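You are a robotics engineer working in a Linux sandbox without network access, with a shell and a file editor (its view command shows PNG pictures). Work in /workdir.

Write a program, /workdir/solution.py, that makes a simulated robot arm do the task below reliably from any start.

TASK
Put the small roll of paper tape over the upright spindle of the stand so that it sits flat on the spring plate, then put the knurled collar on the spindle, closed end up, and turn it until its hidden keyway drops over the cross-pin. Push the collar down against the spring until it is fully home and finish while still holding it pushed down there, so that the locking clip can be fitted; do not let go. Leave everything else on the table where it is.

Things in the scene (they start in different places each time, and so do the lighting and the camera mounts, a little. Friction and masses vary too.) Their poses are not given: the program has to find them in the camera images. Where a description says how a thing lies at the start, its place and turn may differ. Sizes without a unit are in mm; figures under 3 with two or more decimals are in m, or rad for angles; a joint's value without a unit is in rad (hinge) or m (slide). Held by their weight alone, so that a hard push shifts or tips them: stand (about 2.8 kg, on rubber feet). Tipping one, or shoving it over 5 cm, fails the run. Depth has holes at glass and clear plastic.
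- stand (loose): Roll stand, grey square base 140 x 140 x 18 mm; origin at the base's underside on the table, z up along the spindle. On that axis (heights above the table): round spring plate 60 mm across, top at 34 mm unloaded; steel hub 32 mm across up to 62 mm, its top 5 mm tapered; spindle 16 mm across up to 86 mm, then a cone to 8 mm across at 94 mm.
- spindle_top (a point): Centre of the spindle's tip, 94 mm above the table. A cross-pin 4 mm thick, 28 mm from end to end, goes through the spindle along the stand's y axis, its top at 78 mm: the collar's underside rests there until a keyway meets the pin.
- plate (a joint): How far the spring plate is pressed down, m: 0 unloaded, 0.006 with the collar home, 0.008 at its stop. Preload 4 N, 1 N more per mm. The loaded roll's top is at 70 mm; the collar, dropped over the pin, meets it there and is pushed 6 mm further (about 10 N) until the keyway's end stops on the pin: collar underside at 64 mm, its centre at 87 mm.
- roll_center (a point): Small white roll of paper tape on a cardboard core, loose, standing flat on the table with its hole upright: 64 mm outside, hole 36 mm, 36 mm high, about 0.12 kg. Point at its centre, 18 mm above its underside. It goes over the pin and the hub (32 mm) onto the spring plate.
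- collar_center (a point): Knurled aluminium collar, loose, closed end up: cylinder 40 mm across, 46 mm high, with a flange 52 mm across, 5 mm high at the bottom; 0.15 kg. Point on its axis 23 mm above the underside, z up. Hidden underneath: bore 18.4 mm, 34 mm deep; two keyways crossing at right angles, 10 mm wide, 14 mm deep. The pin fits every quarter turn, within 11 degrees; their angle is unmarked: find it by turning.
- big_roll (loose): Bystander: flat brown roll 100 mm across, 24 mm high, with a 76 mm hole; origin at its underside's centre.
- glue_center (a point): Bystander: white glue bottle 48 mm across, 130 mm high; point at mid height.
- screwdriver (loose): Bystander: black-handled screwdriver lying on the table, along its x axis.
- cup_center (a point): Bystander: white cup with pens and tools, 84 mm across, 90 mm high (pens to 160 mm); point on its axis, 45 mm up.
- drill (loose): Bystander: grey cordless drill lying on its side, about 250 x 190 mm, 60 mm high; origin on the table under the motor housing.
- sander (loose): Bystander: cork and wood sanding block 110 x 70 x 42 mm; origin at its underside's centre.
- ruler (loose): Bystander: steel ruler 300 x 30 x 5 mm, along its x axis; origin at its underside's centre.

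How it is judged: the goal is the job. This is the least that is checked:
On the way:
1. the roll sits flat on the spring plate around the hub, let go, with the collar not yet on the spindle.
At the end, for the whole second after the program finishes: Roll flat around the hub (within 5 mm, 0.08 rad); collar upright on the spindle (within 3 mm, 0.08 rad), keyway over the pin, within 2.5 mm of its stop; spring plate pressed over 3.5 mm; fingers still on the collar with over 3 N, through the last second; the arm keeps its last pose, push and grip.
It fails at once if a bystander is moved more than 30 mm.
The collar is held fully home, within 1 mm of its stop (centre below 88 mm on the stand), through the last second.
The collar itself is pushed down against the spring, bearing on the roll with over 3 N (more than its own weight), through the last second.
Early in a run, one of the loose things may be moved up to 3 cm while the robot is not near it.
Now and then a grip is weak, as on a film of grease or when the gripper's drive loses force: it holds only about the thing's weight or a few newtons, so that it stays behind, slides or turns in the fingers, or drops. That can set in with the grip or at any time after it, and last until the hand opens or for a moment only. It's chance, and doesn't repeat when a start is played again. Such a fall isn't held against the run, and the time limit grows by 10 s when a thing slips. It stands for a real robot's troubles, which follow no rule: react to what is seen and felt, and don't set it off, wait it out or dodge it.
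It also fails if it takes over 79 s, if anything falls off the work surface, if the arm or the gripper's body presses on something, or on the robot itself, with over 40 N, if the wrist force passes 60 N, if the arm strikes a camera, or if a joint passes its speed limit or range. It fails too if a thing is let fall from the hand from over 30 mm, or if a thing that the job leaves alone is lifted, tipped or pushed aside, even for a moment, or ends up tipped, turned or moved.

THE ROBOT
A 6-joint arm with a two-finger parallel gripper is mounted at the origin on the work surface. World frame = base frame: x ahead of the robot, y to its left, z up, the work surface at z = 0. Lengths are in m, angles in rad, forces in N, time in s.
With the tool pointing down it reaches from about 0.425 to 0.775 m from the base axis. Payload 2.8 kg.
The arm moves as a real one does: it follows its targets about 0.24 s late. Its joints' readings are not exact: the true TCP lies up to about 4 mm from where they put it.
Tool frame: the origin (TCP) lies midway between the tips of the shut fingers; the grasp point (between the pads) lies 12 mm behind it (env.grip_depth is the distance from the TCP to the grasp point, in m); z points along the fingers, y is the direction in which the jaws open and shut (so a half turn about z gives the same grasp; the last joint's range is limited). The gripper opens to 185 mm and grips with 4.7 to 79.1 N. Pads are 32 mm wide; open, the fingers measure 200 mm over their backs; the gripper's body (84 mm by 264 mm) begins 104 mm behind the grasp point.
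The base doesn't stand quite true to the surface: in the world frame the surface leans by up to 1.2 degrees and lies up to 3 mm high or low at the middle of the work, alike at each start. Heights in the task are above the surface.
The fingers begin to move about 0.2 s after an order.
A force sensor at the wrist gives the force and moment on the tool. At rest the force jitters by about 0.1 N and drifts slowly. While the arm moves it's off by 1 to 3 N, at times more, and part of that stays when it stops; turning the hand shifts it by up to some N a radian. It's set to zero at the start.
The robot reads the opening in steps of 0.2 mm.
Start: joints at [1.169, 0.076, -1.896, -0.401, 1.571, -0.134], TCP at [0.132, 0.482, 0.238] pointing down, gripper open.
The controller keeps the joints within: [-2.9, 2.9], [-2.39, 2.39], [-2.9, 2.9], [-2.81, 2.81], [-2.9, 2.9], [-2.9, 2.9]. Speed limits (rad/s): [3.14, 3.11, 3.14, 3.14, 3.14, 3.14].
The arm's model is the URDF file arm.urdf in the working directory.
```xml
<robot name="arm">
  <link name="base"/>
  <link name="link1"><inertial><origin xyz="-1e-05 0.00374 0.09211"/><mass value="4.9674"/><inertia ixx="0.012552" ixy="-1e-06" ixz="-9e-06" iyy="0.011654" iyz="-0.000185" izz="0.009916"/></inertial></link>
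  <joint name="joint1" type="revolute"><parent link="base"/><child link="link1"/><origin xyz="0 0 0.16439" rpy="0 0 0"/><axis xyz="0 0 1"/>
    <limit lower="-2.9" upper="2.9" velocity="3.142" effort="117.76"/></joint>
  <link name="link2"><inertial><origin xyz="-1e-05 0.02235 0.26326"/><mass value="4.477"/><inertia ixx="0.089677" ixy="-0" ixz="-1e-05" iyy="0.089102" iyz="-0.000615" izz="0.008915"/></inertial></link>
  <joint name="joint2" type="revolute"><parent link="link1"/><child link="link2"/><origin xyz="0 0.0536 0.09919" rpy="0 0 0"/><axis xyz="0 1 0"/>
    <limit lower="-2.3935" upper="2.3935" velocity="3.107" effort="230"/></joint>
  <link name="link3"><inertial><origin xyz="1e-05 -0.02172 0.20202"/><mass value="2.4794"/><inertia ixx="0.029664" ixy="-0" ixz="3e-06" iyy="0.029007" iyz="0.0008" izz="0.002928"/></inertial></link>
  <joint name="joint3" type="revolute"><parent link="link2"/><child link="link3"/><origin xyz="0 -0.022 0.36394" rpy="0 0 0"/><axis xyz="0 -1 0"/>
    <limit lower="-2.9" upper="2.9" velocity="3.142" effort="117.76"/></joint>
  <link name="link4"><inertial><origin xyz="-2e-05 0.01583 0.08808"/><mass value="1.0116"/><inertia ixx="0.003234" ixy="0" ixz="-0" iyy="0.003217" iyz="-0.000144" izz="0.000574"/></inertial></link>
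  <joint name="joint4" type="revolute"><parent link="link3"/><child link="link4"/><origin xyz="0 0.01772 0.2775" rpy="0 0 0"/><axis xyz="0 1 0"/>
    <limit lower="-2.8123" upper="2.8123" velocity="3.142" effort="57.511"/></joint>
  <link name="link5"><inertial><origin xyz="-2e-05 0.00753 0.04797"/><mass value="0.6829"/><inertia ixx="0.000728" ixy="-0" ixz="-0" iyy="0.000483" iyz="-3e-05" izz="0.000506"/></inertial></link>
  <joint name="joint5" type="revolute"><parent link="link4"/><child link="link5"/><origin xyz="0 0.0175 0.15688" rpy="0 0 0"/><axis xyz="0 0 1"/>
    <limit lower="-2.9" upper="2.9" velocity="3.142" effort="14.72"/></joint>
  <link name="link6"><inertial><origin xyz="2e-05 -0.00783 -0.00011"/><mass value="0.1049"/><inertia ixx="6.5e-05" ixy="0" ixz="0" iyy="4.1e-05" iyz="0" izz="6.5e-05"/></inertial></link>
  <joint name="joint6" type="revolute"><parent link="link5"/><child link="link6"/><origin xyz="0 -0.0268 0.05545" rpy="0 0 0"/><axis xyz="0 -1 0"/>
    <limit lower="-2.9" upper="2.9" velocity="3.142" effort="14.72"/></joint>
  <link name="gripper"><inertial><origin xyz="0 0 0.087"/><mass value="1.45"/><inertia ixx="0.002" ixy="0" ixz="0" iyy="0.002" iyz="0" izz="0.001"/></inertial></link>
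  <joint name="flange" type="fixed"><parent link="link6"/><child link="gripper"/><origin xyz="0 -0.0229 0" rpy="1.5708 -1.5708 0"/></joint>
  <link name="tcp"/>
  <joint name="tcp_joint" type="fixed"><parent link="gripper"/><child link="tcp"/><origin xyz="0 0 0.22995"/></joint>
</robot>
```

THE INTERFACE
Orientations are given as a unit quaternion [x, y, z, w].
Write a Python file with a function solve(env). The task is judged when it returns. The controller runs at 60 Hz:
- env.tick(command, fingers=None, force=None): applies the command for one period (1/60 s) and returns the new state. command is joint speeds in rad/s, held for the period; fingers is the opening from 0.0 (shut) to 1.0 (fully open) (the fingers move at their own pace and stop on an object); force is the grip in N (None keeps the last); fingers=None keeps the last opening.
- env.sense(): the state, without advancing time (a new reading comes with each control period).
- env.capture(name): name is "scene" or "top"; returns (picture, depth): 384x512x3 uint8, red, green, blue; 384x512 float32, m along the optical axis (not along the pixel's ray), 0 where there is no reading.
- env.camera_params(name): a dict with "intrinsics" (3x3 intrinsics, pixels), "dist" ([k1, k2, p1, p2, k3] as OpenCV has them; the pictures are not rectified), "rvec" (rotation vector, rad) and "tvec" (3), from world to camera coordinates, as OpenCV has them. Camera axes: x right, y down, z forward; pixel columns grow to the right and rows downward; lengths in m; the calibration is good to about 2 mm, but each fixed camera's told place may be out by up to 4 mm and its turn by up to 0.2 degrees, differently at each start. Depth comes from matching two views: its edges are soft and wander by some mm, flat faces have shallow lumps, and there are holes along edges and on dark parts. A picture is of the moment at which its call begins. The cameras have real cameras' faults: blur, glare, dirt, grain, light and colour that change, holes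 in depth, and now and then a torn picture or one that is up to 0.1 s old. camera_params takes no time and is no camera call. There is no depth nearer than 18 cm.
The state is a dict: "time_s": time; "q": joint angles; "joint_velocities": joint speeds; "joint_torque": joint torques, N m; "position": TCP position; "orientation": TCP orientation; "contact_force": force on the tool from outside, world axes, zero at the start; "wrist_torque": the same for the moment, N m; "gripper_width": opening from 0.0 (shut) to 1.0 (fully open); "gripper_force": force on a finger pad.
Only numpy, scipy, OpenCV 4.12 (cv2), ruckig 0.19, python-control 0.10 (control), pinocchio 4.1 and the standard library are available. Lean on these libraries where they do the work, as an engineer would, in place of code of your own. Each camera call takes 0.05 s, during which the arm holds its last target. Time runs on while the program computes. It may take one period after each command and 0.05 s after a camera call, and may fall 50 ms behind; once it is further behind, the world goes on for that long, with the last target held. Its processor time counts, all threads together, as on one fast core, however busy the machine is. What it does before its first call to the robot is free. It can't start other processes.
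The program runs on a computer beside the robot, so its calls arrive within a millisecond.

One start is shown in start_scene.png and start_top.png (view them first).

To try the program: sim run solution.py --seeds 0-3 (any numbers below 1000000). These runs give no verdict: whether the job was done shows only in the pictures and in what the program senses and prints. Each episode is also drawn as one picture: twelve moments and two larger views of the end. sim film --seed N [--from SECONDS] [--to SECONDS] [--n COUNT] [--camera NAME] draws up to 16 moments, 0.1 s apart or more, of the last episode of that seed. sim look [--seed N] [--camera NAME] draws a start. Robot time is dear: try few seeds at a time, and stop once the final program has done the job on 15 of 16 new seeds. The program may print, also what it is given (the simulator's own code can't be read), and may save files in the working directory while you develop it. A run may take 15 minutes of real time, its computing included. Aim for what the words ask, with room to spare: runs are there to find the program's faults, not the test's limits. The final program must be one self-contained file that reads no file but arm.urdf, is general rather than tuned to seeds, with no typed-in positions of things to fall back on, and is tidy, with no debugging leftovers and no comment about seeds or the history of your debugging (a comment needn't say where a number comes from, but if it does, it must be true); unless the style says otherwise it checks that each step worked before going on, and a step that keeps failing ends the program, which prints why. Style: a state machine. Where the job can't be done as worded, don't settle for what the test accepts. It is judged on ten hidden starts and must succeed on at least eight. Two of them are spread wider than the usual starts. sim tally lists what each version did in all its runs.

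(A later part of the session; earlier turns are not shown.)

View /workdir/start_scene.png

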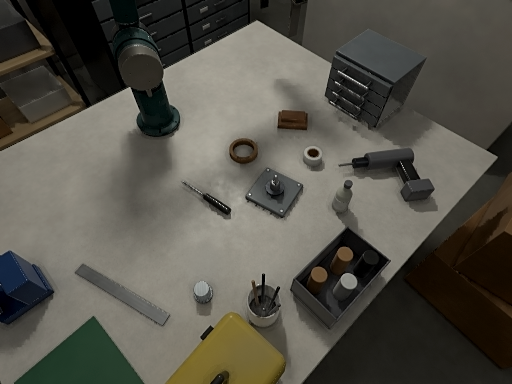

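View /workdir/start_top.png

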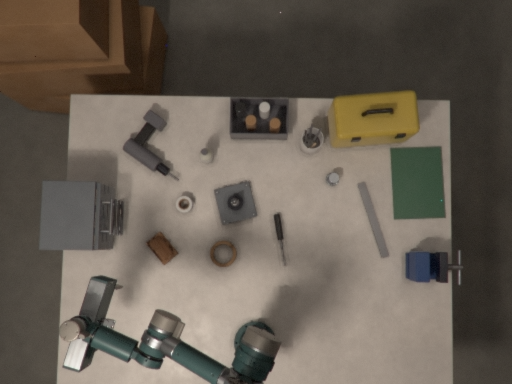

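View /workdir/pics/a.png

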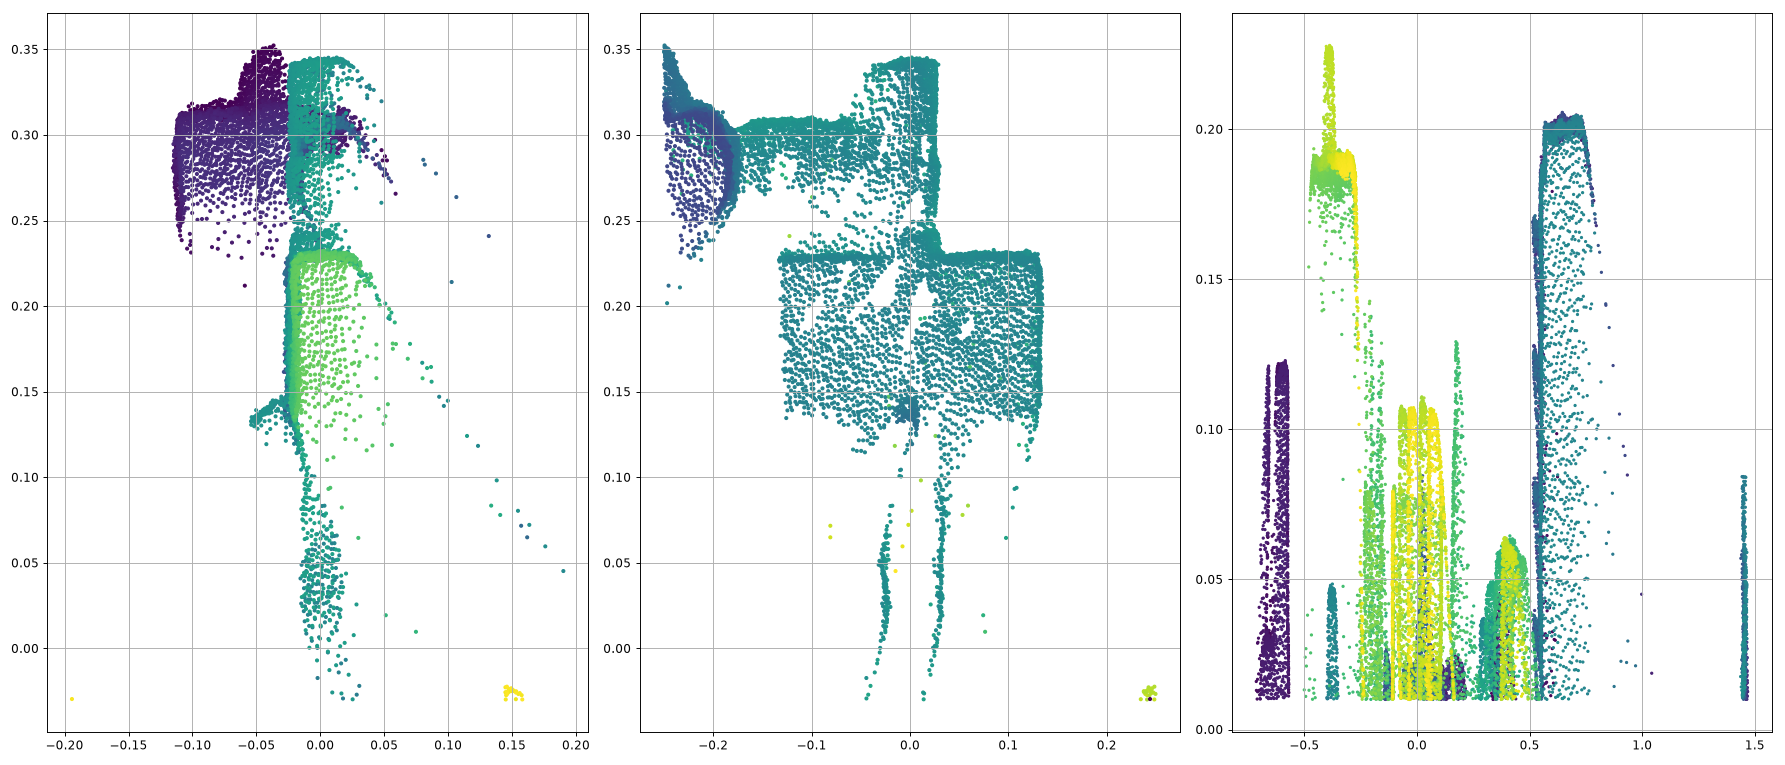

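```bash
cd /workdir; cat > solution.py <<'E'
"""Load a roll of tape onto a spindle, key the collar over the cross-pin and hold it home.

The parts are found by fitting their known shapes to the oblique camera's depth image.  Camera and arm
disagree by more than the fits allow, so the rest is done by touch: the fingers feel out the hub and
the spring plate, and centre each part in the hand by gripping it from two directions.

Poses are (x, y, z, yaw) of the TCP in the table's frame, the tool square to the table.  Units are SI.
"""
from collections import Counter, deque
from dataclasses import dataclass
from enum import Enum, auto
from itertools import product

import cv2
import numpy as np
import pinocchio as pin
import ruckig
from scipy.spatial.transform import Rotation

DT = 1 / 60
MAX_OPENING = 0.185
LIGHT_GRIP, FIRM_GRIP = 4.7, 20.0
MAX_FAILURES = 4

HUB_WIDTH = 0.032
PLATE_TOP, HUB_TOP, PIN_TOP, SPINDLE_TOP = 0.034, 0.062, 0.078, 0.094
COLLAR_HOME, FLANGE_TOP = 0.064, 0.005
TIPS_ON_PIN = PIN_TOP + FLANGE_TOP          # TCP heights with the fingertips on the collar's flange
TIPS_AT_HOME = COLLAR_HOME + FLANGE_TOP
HOVER = 0.145                               # a part held by its very top still clears the spindle
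TURN_PUSH, HOME_PUSH = 8.0, 18.0


@dataclass(frozen=True)
class Shape:
    """Coaxial tubes (outer radius, hole radius, top) on an optional square base (half side, top)."""
    name: str
    tubes: tuple
    base: tuple = ()

    @property
    def top(self):
        return max(tube[2] for tube in self.tubes)

    @property
    def radius(self):
        return self.base[0] * np.sqrt(2) if self.base else max(tube[0] for tube in self.tubes)


@dataclass(frozen=True)
class Part:
    """A shape and how it is picked up: its width, the opening to approach with, the fingertips' height."""
    shape: Shape
    width: float
    opening: float
    grip_height: float


STAND = Shape("stand", ((0.030, 0, PLATE_TOP), (0.016, 0, 0.060), (0.008, 0, 0.090)), (0.070, 0.018))
LOADED = Shape("stand with roll", STAND.tubes + ((0.032, 0.018, 0.070),), STAND.base)
CAPPED = Shape("stand with collar", LOADED.tubes + ((0.026, 0, 0.079), (0.020, 0, 0.120)), STAND.base)
ROLL = Part(Shape("roll", ((0.032, 0.018, 0.036),)), 0.064, 0.084, 0.012)
COLLAR = Part(Shape("collar", ((0.026, 0, FLANGE_TOP), (0.020, 0, 0.046))), 0.040, 0.062, 0.010)


class Fault(Exception):
    """A step did not work."""


class Lost(Fault):
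    """The part is no longer between the fingers."""


def jaw_axis(yaw):
    return np.array([np.sin(yaw), -np.cos(yaw)])


def hand_boxes(opening, hang=0.0):
    """The hand as upright boxes (half x, half y, bottom, top) about the TCP; a part may hang below it."""
    boxes = [(0.016, opening / 2 + 0.008, 0.0, 0.040), (0.020, opening / 2 + 0.018, 0.040, 0.116),
             (0.042, 0.132, 0.116, 0.235), (0.060, 0.025, 0.116, 0.160)]
    return boxes + [(0.032, 0.032, -hang, 0.040)] if hang else boxes


class Camera:
    """The depth camera; it gives images of height above the table and fits shapes to them."""

    BLUR = 1.4          # softness of depth edges, pixels
    GOOD_FIT = 0.7

    def __init__(self, env, name):
        self.env, self.name = env, name
        self.params = env.camera_params(name)
        self.focal = self.params["intrinsics"][0, 0]
        rows, cols = np.mgrid[:384, :512].astype(np.float32)
        flat = cv2.undistortPoints(np.dstack([cols, rows]).reshape(-1, 1, 2),
                                   self.params["intrinsics"], self.params["dist"])
        turn = cv2.Rodrigues(self.params["rvec"])[0]
        rays = np.dstack([flat.reshape(384, 512, 2), np.ones((384, 512))]) @ turn
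        eye = -turn.T @ np.ravel(self.params["tvec"])
        self.table = self.fit_table(eye + rays * self.depth(3)[..., None])
        self.eye = self.table.actInv(eye)
        self.rays = (rays @ self.table.rotation).astype(np.float32)
        # A pixel's ray passes height h at ground + h * slope.
        self.slope = self.rays[..., :2] / self.rays[..., 2:]
        self.ground = (self.eye[:2] - self.slope * self.eye[2]).astype(np.float32)

    @staticmethod
    def fit_table(points):
        points = points[::2, ::2].reshape(-1, 3)
        x, y, z = points.T
        points = points[(x > 0.15) & (np.hypot(x, y) < 0.85) & (np.abs(z) < 0.035)]
        design = np.c_[points[:, :2], np.ones(len(points))]
        keep = np.ones(len(points), bool)
        for tolerance in (0.015, 0.010, 0.007, 0.005, 0.005):
            plane = np.linalg.lstsq(design[keep], points[keep, 2], rcond=None)[0]
            keep = np.abs(points[:, 2] - design @ plane) < tolerance
        turn = Rotation.align_vectors([[-plane[0], -plane[1], 1]], [[0, 0, 1]])[0].as_matrix()
        return pin.SE3(turn, np.array([0, 0, plane[2]]))

    def depth(self, frames):
        """Median of each pixel's readings; NaN where there is none."""
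        stack = np.sort([self.env.capture(self.name)[1] for _ in range(frames)], axis=0)
        count = (stack > 0).sum(0)
        middle = frames - 1 - np.array([count // 2, np.maximum(count - 1, 0) // 2])
        return np.where(count > 0, np.take_along_axis(stack, middle, 0).mean(0), np.nan)

    def heights(self, frames=4):
        return (self.eye[2] + self.rays[..., 2] * self.depth(frames)).astype(np.float32)

    def pixels(self, points):
        p = self.params
        world = np.atleast_2d(points) @ self.table.rotation.T + self.table.translation
        return cv2.projectPoints(world, p["rvec"], p["tvec"], p["intrinsics"], p["dist"])[0].reshape(-1, 2)

    def window(self, shape, pose):
        """The image region around a shape, or None if the shape is not wholly in the picture."""
        extents = [(shape.radius, 0)] + [(tube[0], tube[2]) for tube in shape.tubes]
        px = self.pixels([[pose[0] + dx, pose[1] + dy, z] for r, z in extents for dx in (-r, r) for dy in (-r, r)])
        (u0, v0), (u1, v1) = (px.min(0) - 4).astype(int), (px.max(0) + 6).astype(int)
        return np.s_[v0:v1, u0:u1] if min(u0, v0) >= 0 and u1 <= 512 and v1 <= 384 else None

    def render(self, shape, pose, window, fine=2):
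        """The heights the camera would report in the window for a shape at (x, y, yaw)."""
        gx, gy = cv2.split(cv2.resize(self.ground[window], None, fx=fine, fy=fine) - np.float32(pose[:2]))
        sx, sy = cv2.split(cv2.resize(self.slope[window], None, fx=fine, fy=fine))
        lean = sx * sx + sy * sy + 1e-9
        nearest = -(gx * sx + gy * sy) / lean       # height at which a ray is nearest to the axis
        miss = (gx + nearest * sx) ** 2 + (gy + nearest * sy) ** 2
        image = np.zeros_like(lean)
        for outer, inner, top in shape.tubes:
            half = np.sqrt(np.maximum(outer ** 2 - miss, 0) / lean)
            hit = np.where((half > 0) & (nearest - half < top), np.minimum(nearest + half, top), 0)
            if inner:
                half = np.sqrt(np.maximum(inner ** 2 - miss, 0) / lean)
                hit = np.where(np.abs(top - nearest) < half, nearest - half, hit)
            image = np.maximum(image, hit)
        if shape.base:
            half_side, low, high = shape.base[0], 0.0, shape.base[1]
            for angle in (pose[2], pose[2] + np.pi / 2):
                c, s = float(np.cos(angle)), float(np.sin(angle))
                start, rate = gx * c + gy * s, sx * c + sy * s + 1e-9
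                ends = (-half_side - start) / rate, (half_side - start) / rate
                low, high = np.maximum(low, np.minimum(*ends)), np.minimum(high, np.maximum(*ends))
            image = np.maximum(image, np.where(high >= low, high, 0))
        image = cv2.resize(image, None, fx=1 / fine, fy=1 / fine, interpolation=cv2.INTER_AREA)
        return cv2.GaussianBlur(image, (0, 0), self.BLUR)

    def outline(self, shape, pose):
        """Mask of the pixels that a shape touches, soft edges included."""
        mask = np.zeros(self.ground.shape[:2], np.uint8)
        window = self.window(shape, pose)
        if window is not None:
            mask[window] = self.render(shape, pose, window) > 0.002
        return cv2.dilate(mask, np.ones((5, 5))) > 0

    def fit(self, heights, shape, guess):
        """Refine a pose by robust Gauss-Newton steps; returns (misfit, pose)."""
        window = self.window(shape, guess)
        if window is None:
            return np.inf, guess
        seen, outline = heights[window], self.outline(shape, guess)[window]
        valid = outline & np.isfinite(seen)
        if valid.sum() < 0.5 * outline.sum():
            return np.inf, guess

        def residual(pose):
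            return (self.render(shape, pose, window) - seen)[valid] / 0.005

        def misfit(pose):
            return float(np.mean(np.log1p(residual(pose) ** 2)))

        turns = np.radians([0, -20, -10, 10, 20] if shape.base else [0])
        pose = min((np.add(guess, [0, 0, turn]) for turn in turns), key=misfit)
        nudges = np.diag([0.0015, 0.0015, 0.03])[:3 if shape.base else 2]
        for _ in range(10):
            r = residual(pose)
            jacobian = np.transpose([(residual(pose + d) - residual(pose - d)) / (2 * d.sum()) for d in nudges])
            weight = 1 / np.sqrt(1 + r * r / 4)
            step = np.linalg.lstsq(jacobian * weight[:, None], r * weight, rcond=None)[0]
            pose[:len(step)] -= step
            if np.abs(step[:2]).max() < 1e-4:
                break
        return misfit(pose), pose

    def find(self, heights, shape, near=None):
        """Best (misfit, pose) of a shape within some centimetres of `near`, or anywhere in reach."""
        if near is None:
            grid = product(np.arange(0.15, 0.9, 0.09), np.arange(-0.72, 0.73, 0.09))
            seeds = [xy for xy in grid if 0.33 < np.hypot(*xy) < 0.84]
        else:
            seeds = [near[:2]]
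        hole = np.isnan(heights)
        filled = np.clip(np.nan_to_num(heights), -0.01, shape.top + 0.015)
        around = cv2.blur(filled, (5, 5)) / np.maximum(cv2.blur(np.float32(~hole), (5, 5)), 0.01)
        filled = np.where(hole, around, filled)
        matches = [match for xy in seeds for match in self.match(filled, shape, xy)]
        guesses = []
        for _, guess in sorted(matches, key=lambda match: match[0]):
            if len(guesses) < 3 and all(np.linalg.norm((guess - other)[:2]) > 0.03 for other in guesses):
                guesses.append(guess)
        fits = [self.fit(heights, shape, guess) for guess in guesses]
        return min(fits, key=lambda fit: fit[0], default=(np.inf, None))

    def match(self, heights, shape, xy):
        """Slide the shape's image over the neighbourhood of xy; yields rough (cost, pose)."""
        window = self.window(shape, xy)
        if window is None:
            return
        rows, cols = window
        reach = int(0.07 * self.focal / np.linalg.norm(self.eye - [*xy, 0]))
        v0, u0 = max(rows.start - reach, 0), max(cols.start - reach, 0)
        area = heights[v0:rows.stop + reach, u0:cols.stop + reach]
        if area.max() < 0.5 * shape.top:
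            return
        u, v = self.pixels([*xy, shape.top / 2])[0]
        for yaw in np.radians([0, 30, 60] if shape.base else [0]):
            template = self.render(shape, [*xy, yaw], window, fine=1)
            mask = cv2.dilate(np.float32(template > 0.002), np.ones((3, 3)))
            cost, _, (du, dv), _ = cv2.minMaxLoc(cv2.matchTemplate(area, template, cv2.TM_SQDIFF, mask=mask))
            at = round(v + v0 + dv - rows.start), round(u + u0 + du - cols.start)
            yield cost / mask.sum(), np.r_[self.ground[at] + self.slope[at] * shape.top / 2, yaw]


class Arm:
    """Cartesian motion, touch and grip."""

    LAG = 0.24
    LEAD = np.array([0.12, 0.12, 0.14, 0.12, 0.12, 0.12])   # s of joint speed added to cut the lag
    JOINT_SPEED = 2.3

    def __init__(self, env, table):
        self.env, self.table = env, table.copy()
        self.model = pin.buildModelFromUrdf("arm.urdf")
        self.data = self.model.createData()
        self.tcp = self.model.getFrameId("tcp")
        self.opening, self.grip, self.held = MAX_OPENING, FIRM_GRIP, None
        self.forces = deque(maxlen=8)
        self.zero = np.zeros(6)
        self.state = env.sense()
        self.q_goal = self.q_sent = np.array(self.state["q"])
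        self.read()
        self.target = self.pose.copy()

    def tcp_frame(self, q):
        pin.framesForwardKinematics(self.model, self.data, q)
        return self.table.actInv(self.data.oMf[self.tcp])

    def solve_ik(self, pose, iterations=3):
        c, s = np.cos(pose[3]), np.sin(pose[3])
        goal = pin.SE3(np.array([[c, s, 0], [s, -c, 0], [0, 0, -1]]), np.array(pose[:3]))
        q = self.q_goal
        for _ in range(iterations):
            error = pin.log6(self.tcp_frame(q).actInv(goal)).vector
            step = np.linalg.solve(pin.computeFrameJacobian(self.model, self.data, q, self.tcp), error)
            q = q + step / max(1, np.abs(step).max() / 0.4)
        return q

    def joint_points(self, pose):
        self.tcp_frame(self.solve_ik(pose, 12))
        return np.array([self.table.actInv(joint.translation) for joint in list(self.data.oMi)[1:]])

    def read(self):
        state = self.state
        frame = self.tcp_frame(np.array(state["q"]))
        yaw = np.arctan2(frame.rotation[1, 0], frame.rotation[0, 0])
        expected = state["q"][0] - state["q"][5]
        self.pose = np.r_[frame.translation, yaw + 2 * np.pi * round((expected - yaw) / (2 * np.pi))]
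        self.forces.append((np.array([state["contact_force"], state["wrist_torque"]]) @ self.table.rotation).ravel())
        self.force, self.moment = np.split(np.mean(list(self.forces)[-2:], axis=0) - self.zero, 2)
        self.width = state["gripper_width"] * MAX_OPENING

    def tare(self):
        self.zero = np.mean(self.forces, axis=0)
        self.read()

    def shift_frame(self, offset):
        """Move the frame so that what was at `offset` is at the origin; the arm stays where it is."""
        self.table.translation = self.table.act(np.array(offset, float))
        self.target[:3] -= offset
        self.read()

    def step(self, target, lead=False):
        """Run one control period towards a pose, watching the wrist force and the part in the hand."""
        q = self.solve_ik(target)
        aim = q + self.LEAD * (q - self.q_goal) / DT if lead else q
        speed = (aim - self.q_sent) / DT
        speed /= max(1, np.abs(speed).max() / self.JOINT_SPEED)
        self.target, self.q_goal, self.q_sent = np.array(target, float), q, self.q_sent + speed * DT
        self.state = self.env.tick(speed, self.opening / MAX_OPENING, self.grip)
        self.read()
        if self.held and self.width < self.held.width - 0.006:
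            part, self.held = self.held, None
            self.opening = part.opening
            self.halt()
            raise Lost(f"the {part.shape.name} slipped out of the fingers")

    def wait(self, seconds):
        for _ in range(round(seconds / DT)):
            self.step(self.target)

    def halt(self):
        """Stop where the arm is, rather than where it was heading."""
        self.step(self.pose)
        self.wait(0.3)

    def settle(self, tolerance=0.001):
        for _ in range(round(1.0 / DT)):
            error = self.target - self.pose
            if np.linalg.norm(error[:3]) < tolerance and abs(error[3]) < 0.02:
                return
            self.step(self.target)

    def move(self, goal, speed=0.45, accel=1.2, limit=15.0):
        """Move in a straight line; a change of force beyond `limit` is a fault."""
        request = ruckig.InputParameter(4)
        request.current_position, request.target_position = list(self.target), list(goal)
        request.max_velocity = [speed] * 3 + [1.6]
        request.max_acceleration = [accel] * 3 + [5.0]
        request.max_jerk = [6 * accel] * 3 + [30.0]
        request.synchronization = ruckig.Synchronization.Phase
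        path = ruckig.Trajectory(4)
        ruckig.Ruckig(4).calculate(request, path)
        start = self.force
        for t in np.arange(DT, path.duration + DT, DT):
            self.step(path.at_time(min(t, path.duration))[0], lead=True)
            if min(np.linalg.norm(self.force - start), np.linalg.norm(self.force)) > limit:
                self.halt()
                raise Fault("the hand met something on its way")

    def move_z(self, z, speed=0.25, **options):
        self.move([*self.target[:2], z, self.target[3]], speed, **options)

    def drive(self, sink, turn=0.0):
        """One period of sinking and turning at the given rates while giving way to side forces."""
        side = self.force[:2]
        size = np.linalg.norm(side)
        give = side / max(size, 1e-6) * min(2.5e-4 * max(size - 1.5, 0), 0.004)
        self.step(self.target + np.r_[give, -sink, turn] * DT)
        if np.linalg.norm(self.force) > 40:
            self.halt()
            raise Fault("the contact force grew too large")

    def lower(self, z, speed, force):
        """Sink until the TCP is down to z, or until the push reaches `force`: then return True."""
        while self.pose[2] > z:
            if self.force[2] > force:
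                self.touched = self.pose[2]
                self.step(np.r_[self.target[:2], self.pose[2], self.target[3]])
                return True
            if self.target[2] < self.pose[2] - speed * self.LAG - 0.01:
                raise Fault("the arm does not follow its target")
            self.drive(speed)
        return False

    def press(self, force, turn=0.0):
        """One period of regulating the downward push."""
        self.drive(np.clip(3.5e-4 * (force - self.force[2]), -0.006, 0.006), turn)

    def open(self, opening):
        self.held, self.opening = None, opening
        for _ in range(round(1.5 / DT)):
            if abs(self.width - opening) < 0.002:
                return
            self.step(self.target)
        raise Fault("the fingers do not reach their opening")

    def close(self, force):
        """Shut the fingers until they stall; returns the width."""
        self.opening, self.grip = 0.0, force
        self.wait(0.25)
        widths = deque(maxlen=6)
        for _ in range(round(1.5 / DT)):
            self.step(self.target)
            widths.append(self.width)
            if len(widths) == widths.maxlen and np.ptp(widths) < 0.0003:
                break
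        return self.width


class Workspace:
    """What stands on the table, as last seen past the arm, and where that leaves room for the hand."""

    STRETCH = 1.2       # thin things read short in depth
    INNER_REACH, OUTER_REACH = 0.39, 0.78

    def __init__(self, camera, arm):
        self.camera, self.arm = camera, arm
        self.memory = np.full(camera.ground.shape[:2], np.nan, np.float32)

    def hang(self):
        return self.arm.held.shape.top if self.arm.held else 0.0

    def boxes(self):
        return hand_boxes(self.arm.held.width if self.arm.held else self.arm.opening, self.hang())

    def robot_mask(self, pose):
        camera = self.camera
        mask = np.zeros(self.memory.shape, np.uint8)
        along, across = np.array([np.cos(pose[3]), np.sin(pose[3])]), jaw_axis(pose[3])
        for half_x, half_y, bottom, top in self.boxes():
            corners = [[*(pose[:2] + x * along + y * across), pose[2] + z]
                       for x, y, z in product((-half_x, half_x), (-half_y, half_y), (bottom, top))]
            cv2.fillConvexPoly(mask, cv2.convexHull(camera.pixels(corners).astype(np.int32)), 1)
        joints = self.arm.joint_points(pose)
        pixels = camera.pixels(joints).astype(int).tolist()
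        for i, radius in enumerate((0.11, 0.13, 0.13, 0.08, 0.07)):
            distance = np.linalg.norm(joints[i:i + 2] - camera.eye, axis=1).min()
            cv2.line(mask, pixels[i], pixels[i + 1], 1, int(2 * radius * camera.focal / distance))
        return cv2.dilate(mask, np.ones((13, 13))) > 0

    def look(self):
        """Heights with the robot blanked out; they also refresh the memory."""
        heights = self.camera.heights()
        heights[self.robot_mask(self.arm.pose)] = np.nan
        self.memory = np.where(np.isnan(heights), self.memory, heights)
        return heights

    def obstacles(self, ignore=False):
        keep = (self.memory > 0.009) & (self.memory < 0.3) & np.logical_not(ignore)
        height = self.memory[keep]
        return np.c_[self.camera.ground[keep] + self.camera.slope[keep] * height[:, None], height * self.STRETCH]

    @staticmethod
    def gaps(points, xy, yaw, box):
        """Horizontal distance of each point from a box of the hand."""
        local = np.abs((points[:, :2] - xy) @ np.array([[np.cos(yaw), np.sin(yaw)], jaw_axis(yaw)]).T)
        return np.linalg.norm(np.maximum(local - box[:2], 0), axis=1)

    def safe_height(self, start, goal):
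        """The lowest TCP height at which the hand can cross from one pose to another."""
        points, change = self.obstacles(), np.subtract(goal, start)
        points = points[points[:, 2] > 0.08]
        height = HOVER
        for share in np.linspace(0, 1, int(np.linalg.norm(change[:2]) / 0.025 + abs(change[3]) / 0.2) + 2):
            pose = start + share * change
            near = points[np.abs(points[:, :2] - pose[:2]).max(1) < 0.18]
            for box in self.boxes():
                below = near[self.gaps(near, pose[:2], pose[3], box) < 0.025, 2]
                height = max(height, below.max(initial=0) + 0.008 - box[2])
        return height

    def sweep(self, shape, pose, z, opening, spans):
        """First and last yaw of a free turn of the hand about a shape: the first of `spans` (deg) to fit."""
        points = self.obstacles(self.camera.outline(shape, pose))
        points = points[np.linalg.norm(points[:, :2] - pose[:2], axis=1) < 0.19]
        yaws = np.arctan2(pose[1], pose[0]) + np.radians(np.arange(-150, 151, 5))
        half_turn = [min(np.hypot(self.gaps(points, pose[:2], yaw, box),
                                  np.maximum(z + box[2] - points[:, 2], 0)).min(initial=0.025)
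                         for box in hand_boxes(opening)) for yaw in yaws[:36]]
        room = np.resize(half_turn, len(yaws))
        for needed, span in product((0.012, 0.006, 0.001), spans):
            steps = span // 5
            worst = np.lib.stride_tricks.sliding_window_view(room, steps + 1).min(1)
            options = [(abs(first - self.arm.target[3]) - 150 * worst[i], first, last)
                       for i in np.flatnonzero(worst >= needed)
                       for first, last in (yaws[[i, i + steps]], yaws[[i + steps, i]])]
            if options:
                return min(options)[1:]
        raise Fault(f"there is no room for the hand at the {shape.name}")

    def viewpoint(self, shape, pose, yaw):
        """A pose close to a shape from which the arm does not hide it from the camera."""
        outline = self.camera.outline(shape, pose)
        away = np.arctan2(*(pose[:2] - self.camera.eye[:2])[::-1])
        options = []
        for distance, angle, z in product((0, 0.04, 0.08, 0.12, 0.17), (0, -0.7, 0.7, -1.4, 1.4), (HOVER, 0.2, 0.26)):
            xy = pose[:2] + distance * np.array([np.cos(away + angle), np.sin(away + angle)])
            if self.INNER_REACH < np.linalg.norm(xy) < self.OUTER_REACH and (distance or not angle):
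                detour = np.linalg.norm(xy - self.arm.target[:2]) + distance + 2 * z
                options.append((detour, np.r_[xy, z, yaw]))
        hidden = []
        for _, view in sorted(options, key=lambda option: option[0]):
            hidden.append((self.robot_mask(view)[outline].mean(), view))
            if hidden[-1][0] < (0.15 if shape.base else 0.03):
                break
        if not hidden:
            raise Fault(f"the {shape.name} is out of reach")
        return min(hidden, key=lambda option: option[0])[1]


class State(Enum):
    SURVEY = auto()
    FEEL_STAND = auto()
    FETCH_ROLL = auto()
    PLACE_ROLL = auto()
    CHECK_STAND = auto()
    FETCH_COLLAR = auto()
    PLACE_COLLAR = auto()
    REGRIP_COLLAR = auto()
    SEAT_COLLAR = auto()
    TURN_COLLAR = auto()
    PRESS_HOME = auto()
    DONE = auto()


class Job:
    """The state machine: each state is a method that checks its own result and returns the next state."""

    # Where to go on after a fault; a state not listed is tried again.  A lost part leads to CHECK_STAND.
    RECOVERY = {State.SEAT_COLLAR: State.REGRIP_COLLAR, State.TURN_COLLAR: State.REGRIP_COLLAR,
                State.PRESS_HOME: State.REGRIP_COLLAR}

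    def __init__(self, env):
        self.camera = Camera(env, "scene")
        self.arm = Arm(env, self.camera.table)
        self.space = Workspace(self.camera, self.arm)
        self.seen = {}              # last known (x, y, yaw) of the roll and the collar
        self.stand = None           # (x, y, yaw) of the stand
        self.turn_end = None        # yaw up to which the collar may be turned
        self.failures = Counter()

    def run(self):
        state = State.SURVEY
        while state is not State.DONE:
            try:
                state = getattr(self, state.name.lower())()
            except Fault as fault:
                self.failures[state] += 1
                print(f"{self.arm.state['time_s']:.1f} s, {state.name}: {fault}")
                if self.failures[state] >= MAX_FAILURES:
                    print(f"Giving up: {state.name} failed {MAX_FAILURES} times.")
                    return
                state = State.CHECK_STAND if isinstance(fault, Lost) else self.RECOVERY.get(state, state)
        print(f"Collar held home with {self.arm.force[2]:.0f} N at {self.arm.state['time_s']:.1f} s.")

    # Shared actions

    def travel(self, goal):
        """Go up, across and down to a pose, clear of everything in between."""
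        arm = self.arm
        height = self.space.safe_height(arm.target, goal)
        if arm.target[2] < height - 0.002:
            arm.move_z(height)
        arm.move([*goal[:2], max(height, goal[2]), goal[3]], speed=0.3 if arm.held else 0.45)
        if height > goal[2] + 0.002:
            here = max(self.space.safe_height(arm.target, arm.target), goal[2])
            arm.move_z(here)

    def view(self, shape, pose, yaw):
        """Come close to a shape and look at it."""
        self.travel(self.space.viewpoint(shape, pose, yaw))
        self.arm.settle(0.01)
        return self.space.look()

    def locate(self, heights, shape, near=None):
        misfit, pose = self.camera.find(heights, shape, near)
        if misfit > Camera.GOOD_FIT:
            if near is None:
                raise Fault(f"no upright {shape.name} is to be seen")
            return self.locate(heights, shape)
        return pose

    def track_stand(self, pose):
        """Keep the felt position unless the camera shows that the stand has been moved."""
        if np.linalg.norm((pose - self.stand)[:2]) > 0.0025:
            self.stand = pose

    def descend(self, xy, z, yaw):
        """Bring the open fingers down around something."""
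        self.travel([*xy, HOVER, yaw])
        self.arm.settle(0.004)
        self.arm.move_z(z, speed=0.16, accel=0.6, limit=9.0)
        self.arm.settle(0.0015)

    def grasp(self, part, force):
        width = self.arm.close(force)
        if abs(width - part.width) > 0.003:
            raise Fault(f"the fingers shut to {width * 1000:.0f} mm on the {part.shape.name}")

    def fetch(self, part):
        """Pick a part up, first centring it with a light grip from another direction."""
        arm, shape = self.arm, part.shape
        arm.open(part.opening)

        def plan():
            return self.space.sweep(shape, self.seen[part], part.grip_height, part.opening, (90, 75, 60, 45, 30, 0))

        heights = self.view(shape, self.seen[part], plan()[0])
        self.seen[part] = self.locate(heights, shape, self.seen[part])
        xy, (first, last) = self.seen[part][:2], plan()
        self.descend(xy, part.grip_height, first)
        if last != first:
            self.grasp(part, LIGHT_GRIP)
            arm.open(part.opening)
            arm.move([*xy, part.grip_height, last], limit=9.0)
            arm.settle()
        self.grasp(part, FIRM_GRIP)
        arm.held = part
        self.space.memory[self.camera.outline(shape, self.seen[part])] = 0
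        arm.move_z(HOVER, speed=0.2, accel=0.6)

    def carry_to_stand(self, shape, z, spans, attempt):
        """Bring the held part over the spindle, a little to one side if it has jammed before."""
        arm = self.arm
        first, last = self.space.sweep(shape, self.stand, z, arm.held.opening, spans)
        self.track_stand(self.locate(self.view(shape, self.stand, first), shape, self.stand))
        first, last = self.space.sweep(shape, self.stand, z, arm.held.opening, spans)
        aside = 0.003 * jaw_axis(2 * np.pi * attempt / 3) if attempt else 0
        self.travel([*(self.stand[:2] + aside), HOVER, first])
        arm.settle()
        arm.tare()
        return last

    # States

    def survey(self):
        heights = self.space.look()
        self.stand = self.locate(heights, STAND)
        self.seen = {part: self.locate(heights, part.shape) for part in (ROLL, COLLAR)}
        return State.FEEL_STAND

    def feel_stand(self):
        """Pinch the hub from two directions and touch the plate, to tie the arm's frame to the camera's."""
        arm, z, opening = self.arm, 0.045, 0.068
        arm.opening = opening

        def plan():
            return self.space.sweep(STAND, self.stand, PLATE_TOP, opening, (90, 75, 60, 45))

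        self.stand = self.locate(self.view(STAND, self.stand, plan()[0]), STAND, self.stand)
        yaws, centre, along = plan(), self.stand[:2], []
        self.descend(centre, z, yaws[0])
        for yaw, reopen in zip(yaws, (opening, 0.044)):
            arm.move([*centre, z, yaw], limit=9.0)
            arm.settle()
            arm.tare()
            # An off-centre hub stalls the fingers early, and its push on the wrist tells on which side.
            spare = arm.close(LIGHT_GRIP) - HUB_WIDTH
            axis = jaw_axis(yaw)
            along.append(arm.pose[:2] @ axis + np.sign(arm.force[:2] @ axis) * max(spare, 0) / 2)
            if spare < -0.002 or (spare > 0.002 and abs(arm.force[:2] @ axis) < 3):
                arm.open(opening)
                raise Fault("the fingers did not find the hub")
            centre = centre + axis * (along[-1] - centre @ axis)
            arm.opening = max(reopen, arm.width + 0.006)
            arm.wait(0.25)
        centre = np.linalg.solve([jaw_axis(yaw) for yaw in yaws], along)
        arm.move([*centre, z, yaws[1]])
        arm.open(0.044)
        arm.tare()
        if not arm.lower(PLATE_TOP - 0.012, 0.015, 2.5):
            raise Fault("the fingers did not find the spring plate")
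        arm.shift_frame(np.r_[centre - self.stand[:2], arm.touched - PLATE_TOP])
        return State.FETCH_ROLL

    def fetch_roll(self):
        self.fetch(ROLL)
        return State.PLACE_ROLL

    def place_roll(self):
        arm, seated = self.arm, PLATE_TOP + ROLL.grip_height
        self.carry_to_stand(STAND, seated, (0,), self.failures[State.PLACE_ROLL])
        arm.move_z(SPINDLE_TOP + ROLL.grip_height + 0.01, speed=0.12, accel=0.6, limit=9.0)
        arm.lower(seated + 0.010, 0.030, 6.0) or arm.lower(seated - 0.003, 0.015, 3.0)
        # A roll that has slid in the fingers meets the plate early, but not as early as it would the hub.
        if arm.pose[2] > HUB_TOP + ROLL.grip_height - 0.006:
            raise Fault("the roll caught on the pin or the hub")
        arm.open(ROLL.opening)
        return State.CHECK_STAND

    def check_stand(self):
        """See what is on the spindle, and go on from there."""
        heights = self.view(LOADED, self.stand, self.arm.target[3])
        fits = {shape: self.camera.find(heights, shape, self.stand) for shape in (STAND, LOADED, CAPPED)}
        shape = min(fits, key=lambda shape: fits[shape][0])
        if fits[shape][0] > Camera.GOOD_FIT:
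            raise Fault("the stand does not look as it should")
        self.track_stand(fits[shape][1])
        if shape is CAPPED:
            return State.REGRIP_COLLAR
        return State.FETCH_COLLAR if shape is LOADED else State.FETCH_ROLL

    def fetch_collar(self):
        self.fetch(COLLAR)
        return State.PLACE_COLLAR

    def place_collar(self):
        arm = self.arm
        self.turn_end = self.carry_to_stand(LOADED, TIPS_AT_HOME, (110, 90), self.failures[State.PLACE_COLLAR])
        arm.move_z(SPINDLE_TOP + COLLAR.grip_height + 0.012, speed=0.12, accel=0.6, limit=9.0)
        arm.lower(PIN_TOP + COLLAR.grip_height + 0.004, 0.025, 6.0)
        return State.SEAT_COLLAR

    def regrip_collar(self):
        """Take a fresh hold of the collar on the spindle."""
        arm = self.arm
        first, self.turn_end = self.space.sweep(CAPPED, self.stand, TIPS_AT_HOME, COLLAR.opening, (110, 90))
        z = TIPS_ON_PIN + 0.004
        arm.open(COLLAR.opening)
        if np.linalg.norm(arm.target[:2] - self.stand[:2]) > 0.01:
            self.descend(self.stand[:2], z, first)
        else:
            arm.move_z(z)
            arm.move([*self.stand[:2], z, first])
            arm.settle()
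        arm.tare()
        self.grasp(COLLAR, FIRM_GRIP)
        arm.held = COLLAR
        return State.SEAT_COLLAR

    def seat_collar(self):
        """Slide a light grip down the collar until the fingertips bear on its flange."""
        arm = self.arm
        arm.grip = LIGHT_GRIP
        arm.lower(TIPS_ON_PIN - 0.004, 0.012, 16.0)
        arm.grip = FIRM_GRIP
        if arm.pose[2] > TIPS_ON_PIN + 0.003:
            raise Fault("the collar does not come down to the pin")
        return State.TURN_COLLAR

    def turn_collar(self):
        """Turn while the pin bears the push; sink when it does not, until the keyway is over the pin."""
        arm = self.arm
        direction = np.sign(self.turn_end - arm.target[3])
        for _ in range(round(8.0 / DT)):
            if arm.pose[2] < TIPS_ON_PIN - 0.0035:
                return State.PRESS_HOME
            if direction * (self.turn_end - arm.pose[3]) < 0:
                break
            turning = arm.force[2] > 0.4 * TURN_PUSH and abs(arm.moment[2]) < 0.4
            arm.press(TURN_PUSH, 0.6 * direction * turning)
        raise Fault("the keyway did not drop over the pin")

    def press_home(self):
        """Push through the spring onto the stop, and make sure that height, push and grip stay put."""
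        arm = self.arm
        arm.lower(TIPS_AT_HOME + 0.002, 0.012, HOME_PUSH)
        heights = deque(maxlen=round(0.8 / DT))
        for _ in range(round(5.0 / DT)):
            arm.press(HOME_PUSH)
            if abs(arm.force[2] - HOME_PUSH) < 3 and arm.state["gripper_force"] > 0.5 * FIRM_GRIP:
                heights.append(arm.pose[2])
            else:
                heights.clear()
            if len(heights) == heights.maxlen and np.ptp(heights) < 0.0003:
                if abs(arm.pose[2] - TIPS_AT_HOME) > 0.0015:
                    raise Fault(f"the collar stopped {(arm.pose[2] - TIPS_AT_HOME) * 1000:+.1f} mm from home")
                return State.DONE
        raise Fault("the push on the collar did not settle")


def solve(env):
    Job(env).run()
E
cat > dbg_tail.py <<'E'


# ---- development logging ----
import pickle as _pk, os as _os
_log=[];_looks=[];_tag=['']
_step=Arm.step
def _s(s,target,lead=False):
    try:_step(s,target,lead)
    finally:_log.append((_tag[0],np.r_[s.state['time_s'],s.target,s.pose,s.force,s.moment,s.width*1e3,s.state['gripper_force'],s.opening*1e3,s.q_goal,s.state['q']]))
Arm.step=_s
def _wrap(n):
    f=getattr(Job,n)
    def g(s):
        _tag[0]=n;_ev.append('%s@%.1f'%(n,s.arm.state['time_s']));return f(s)
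    setattr(Job,n,g)
_ev=[]
for _n in State:
    if hasattr(Job,_n.name.lower()):_wrap(_n.name.lower())
_find=Camera.find
def _f(s,h,shape,near=None):
    r=_find(s,h,shape,near);_ev.append('[%s %.2f %s]'%(shape.name,r[0],None if r[1] is None else np.round(r[1][:2]*1e3,1)));return r
Camera.find=_f
_look=Workspace.look
def _l(s):
    h=_look(s);_looks.append((s.arm.state['time_s'],h.astype(np.float16)));return h
Workspace.look=_l
_sw=Workspace.sweep
def _w(s,*a):
    r=_sw(s,*a);_ev.append('sw%s'%np.degrees(r).round());return r
Workspace.sweep=_w
_sh=Arm.shift_frame
def _h(s,o):
    _ev.append('shift%s'%np.round(o*1e3,1));_sh(s,o)
Arm.shift_frame=_h
def solve(env):
    j=Job(env)
    try:j.run()
    finally:
        n='data/r%04d.pkl'%(int(abs(np.ravel(j.camera.params['tvec'])[0])*1e7)%10000)
        print(n,' '.join(_ev));print('end z %.1f'%(j.arm.pose[2]*1e3),'F',j.arm.force.round(1),'xy',np.round((j.arm.pose[:2]-j.stand[:2])*1e3,1))
        _pk.dump((_log,_looks,j.camera.params),open(n,'wb'))
E
cat solution.py dbg_tail.py > dbg.py; sim run dbg.py --seeds 3
```

```text
seed 3: ran (64.47 s, 0.98 s of it while the program computed)
  peaks (forces smoothed over 0.04 s; joint_speed as a share of its limit): {'wrist_N': 29.22, 'joint_speed': 0.51}
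  printed:
    47.3 s, PRESS_HOME: the collar stopped +5.7 mm from home
    52.9 s, PRESS_HOME: the collar stopped +9.5 mm from home
    57.7 s, PRESS_HOME: the collar stopped +9.5 mm from home
    63.2 s, PRESS_HOME: the collar stopped +9.5 mm from home
    Giving up: PRESS_HOME failed 4 times.
    data/r3668.pkl survey@0.1 [stand 0.14 [471.4  25.5]] [roll 0.36 [576.3 317.5]] [collar 0.30 [ 566.6 -376. ]] feel_stand@0.1 sw[ 73. -17.] [stand 0.16 [472.1  25.3]] sw[ 73. -17.] shift[ 0.6 -1.2  2.2] fetch_roll@9.5 sw[-21.  69.] [roll 0.33 [557.3 318.4]] sw[ -20. -110.] place_roll@19.3 sw[-112. -112.] [stand 0.16 [471.1  26.1]] sw[-112. -112.] check_stand@25.2 [stand 0.51 [471.1  25. ]] [stand with roll 0.19 [469.7  26.9]] [stand with collar 0.28 [468.5  27.8]] fetch_collar@26.6 sw[-114.  -24.] [collar 0.33 [ 567.2 -376.3]] sw[-114.  -24.] place_collar@36.3 sw[ -22. -132.] [stand with roll 0.21 [469.9  26.3]] sw[ -22. -132.] seat_collar@41.8 turn_collar@42.7 press_home@42.7 regrip_collar@47.3 sw[ -22. -132.] seat_collar@49.6 turn_collar@50.7 press_home@50.7 regrip_collar@52.9 sw[ -22. -132.] seat_collar@54.3 turn_collar@55.5 press_home@55.5 regrip_collar@57.7 sw[ -22. -132.] seat_collar@59.8 turn_collar@61.0 press_home@61.0
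    end z 78.5 F [-4.1 -2.3 17.9] xy [ 2.9 -0.4]
seed 3 drawn, picture: /workdir/pics/film_10_3.png
1 run
```

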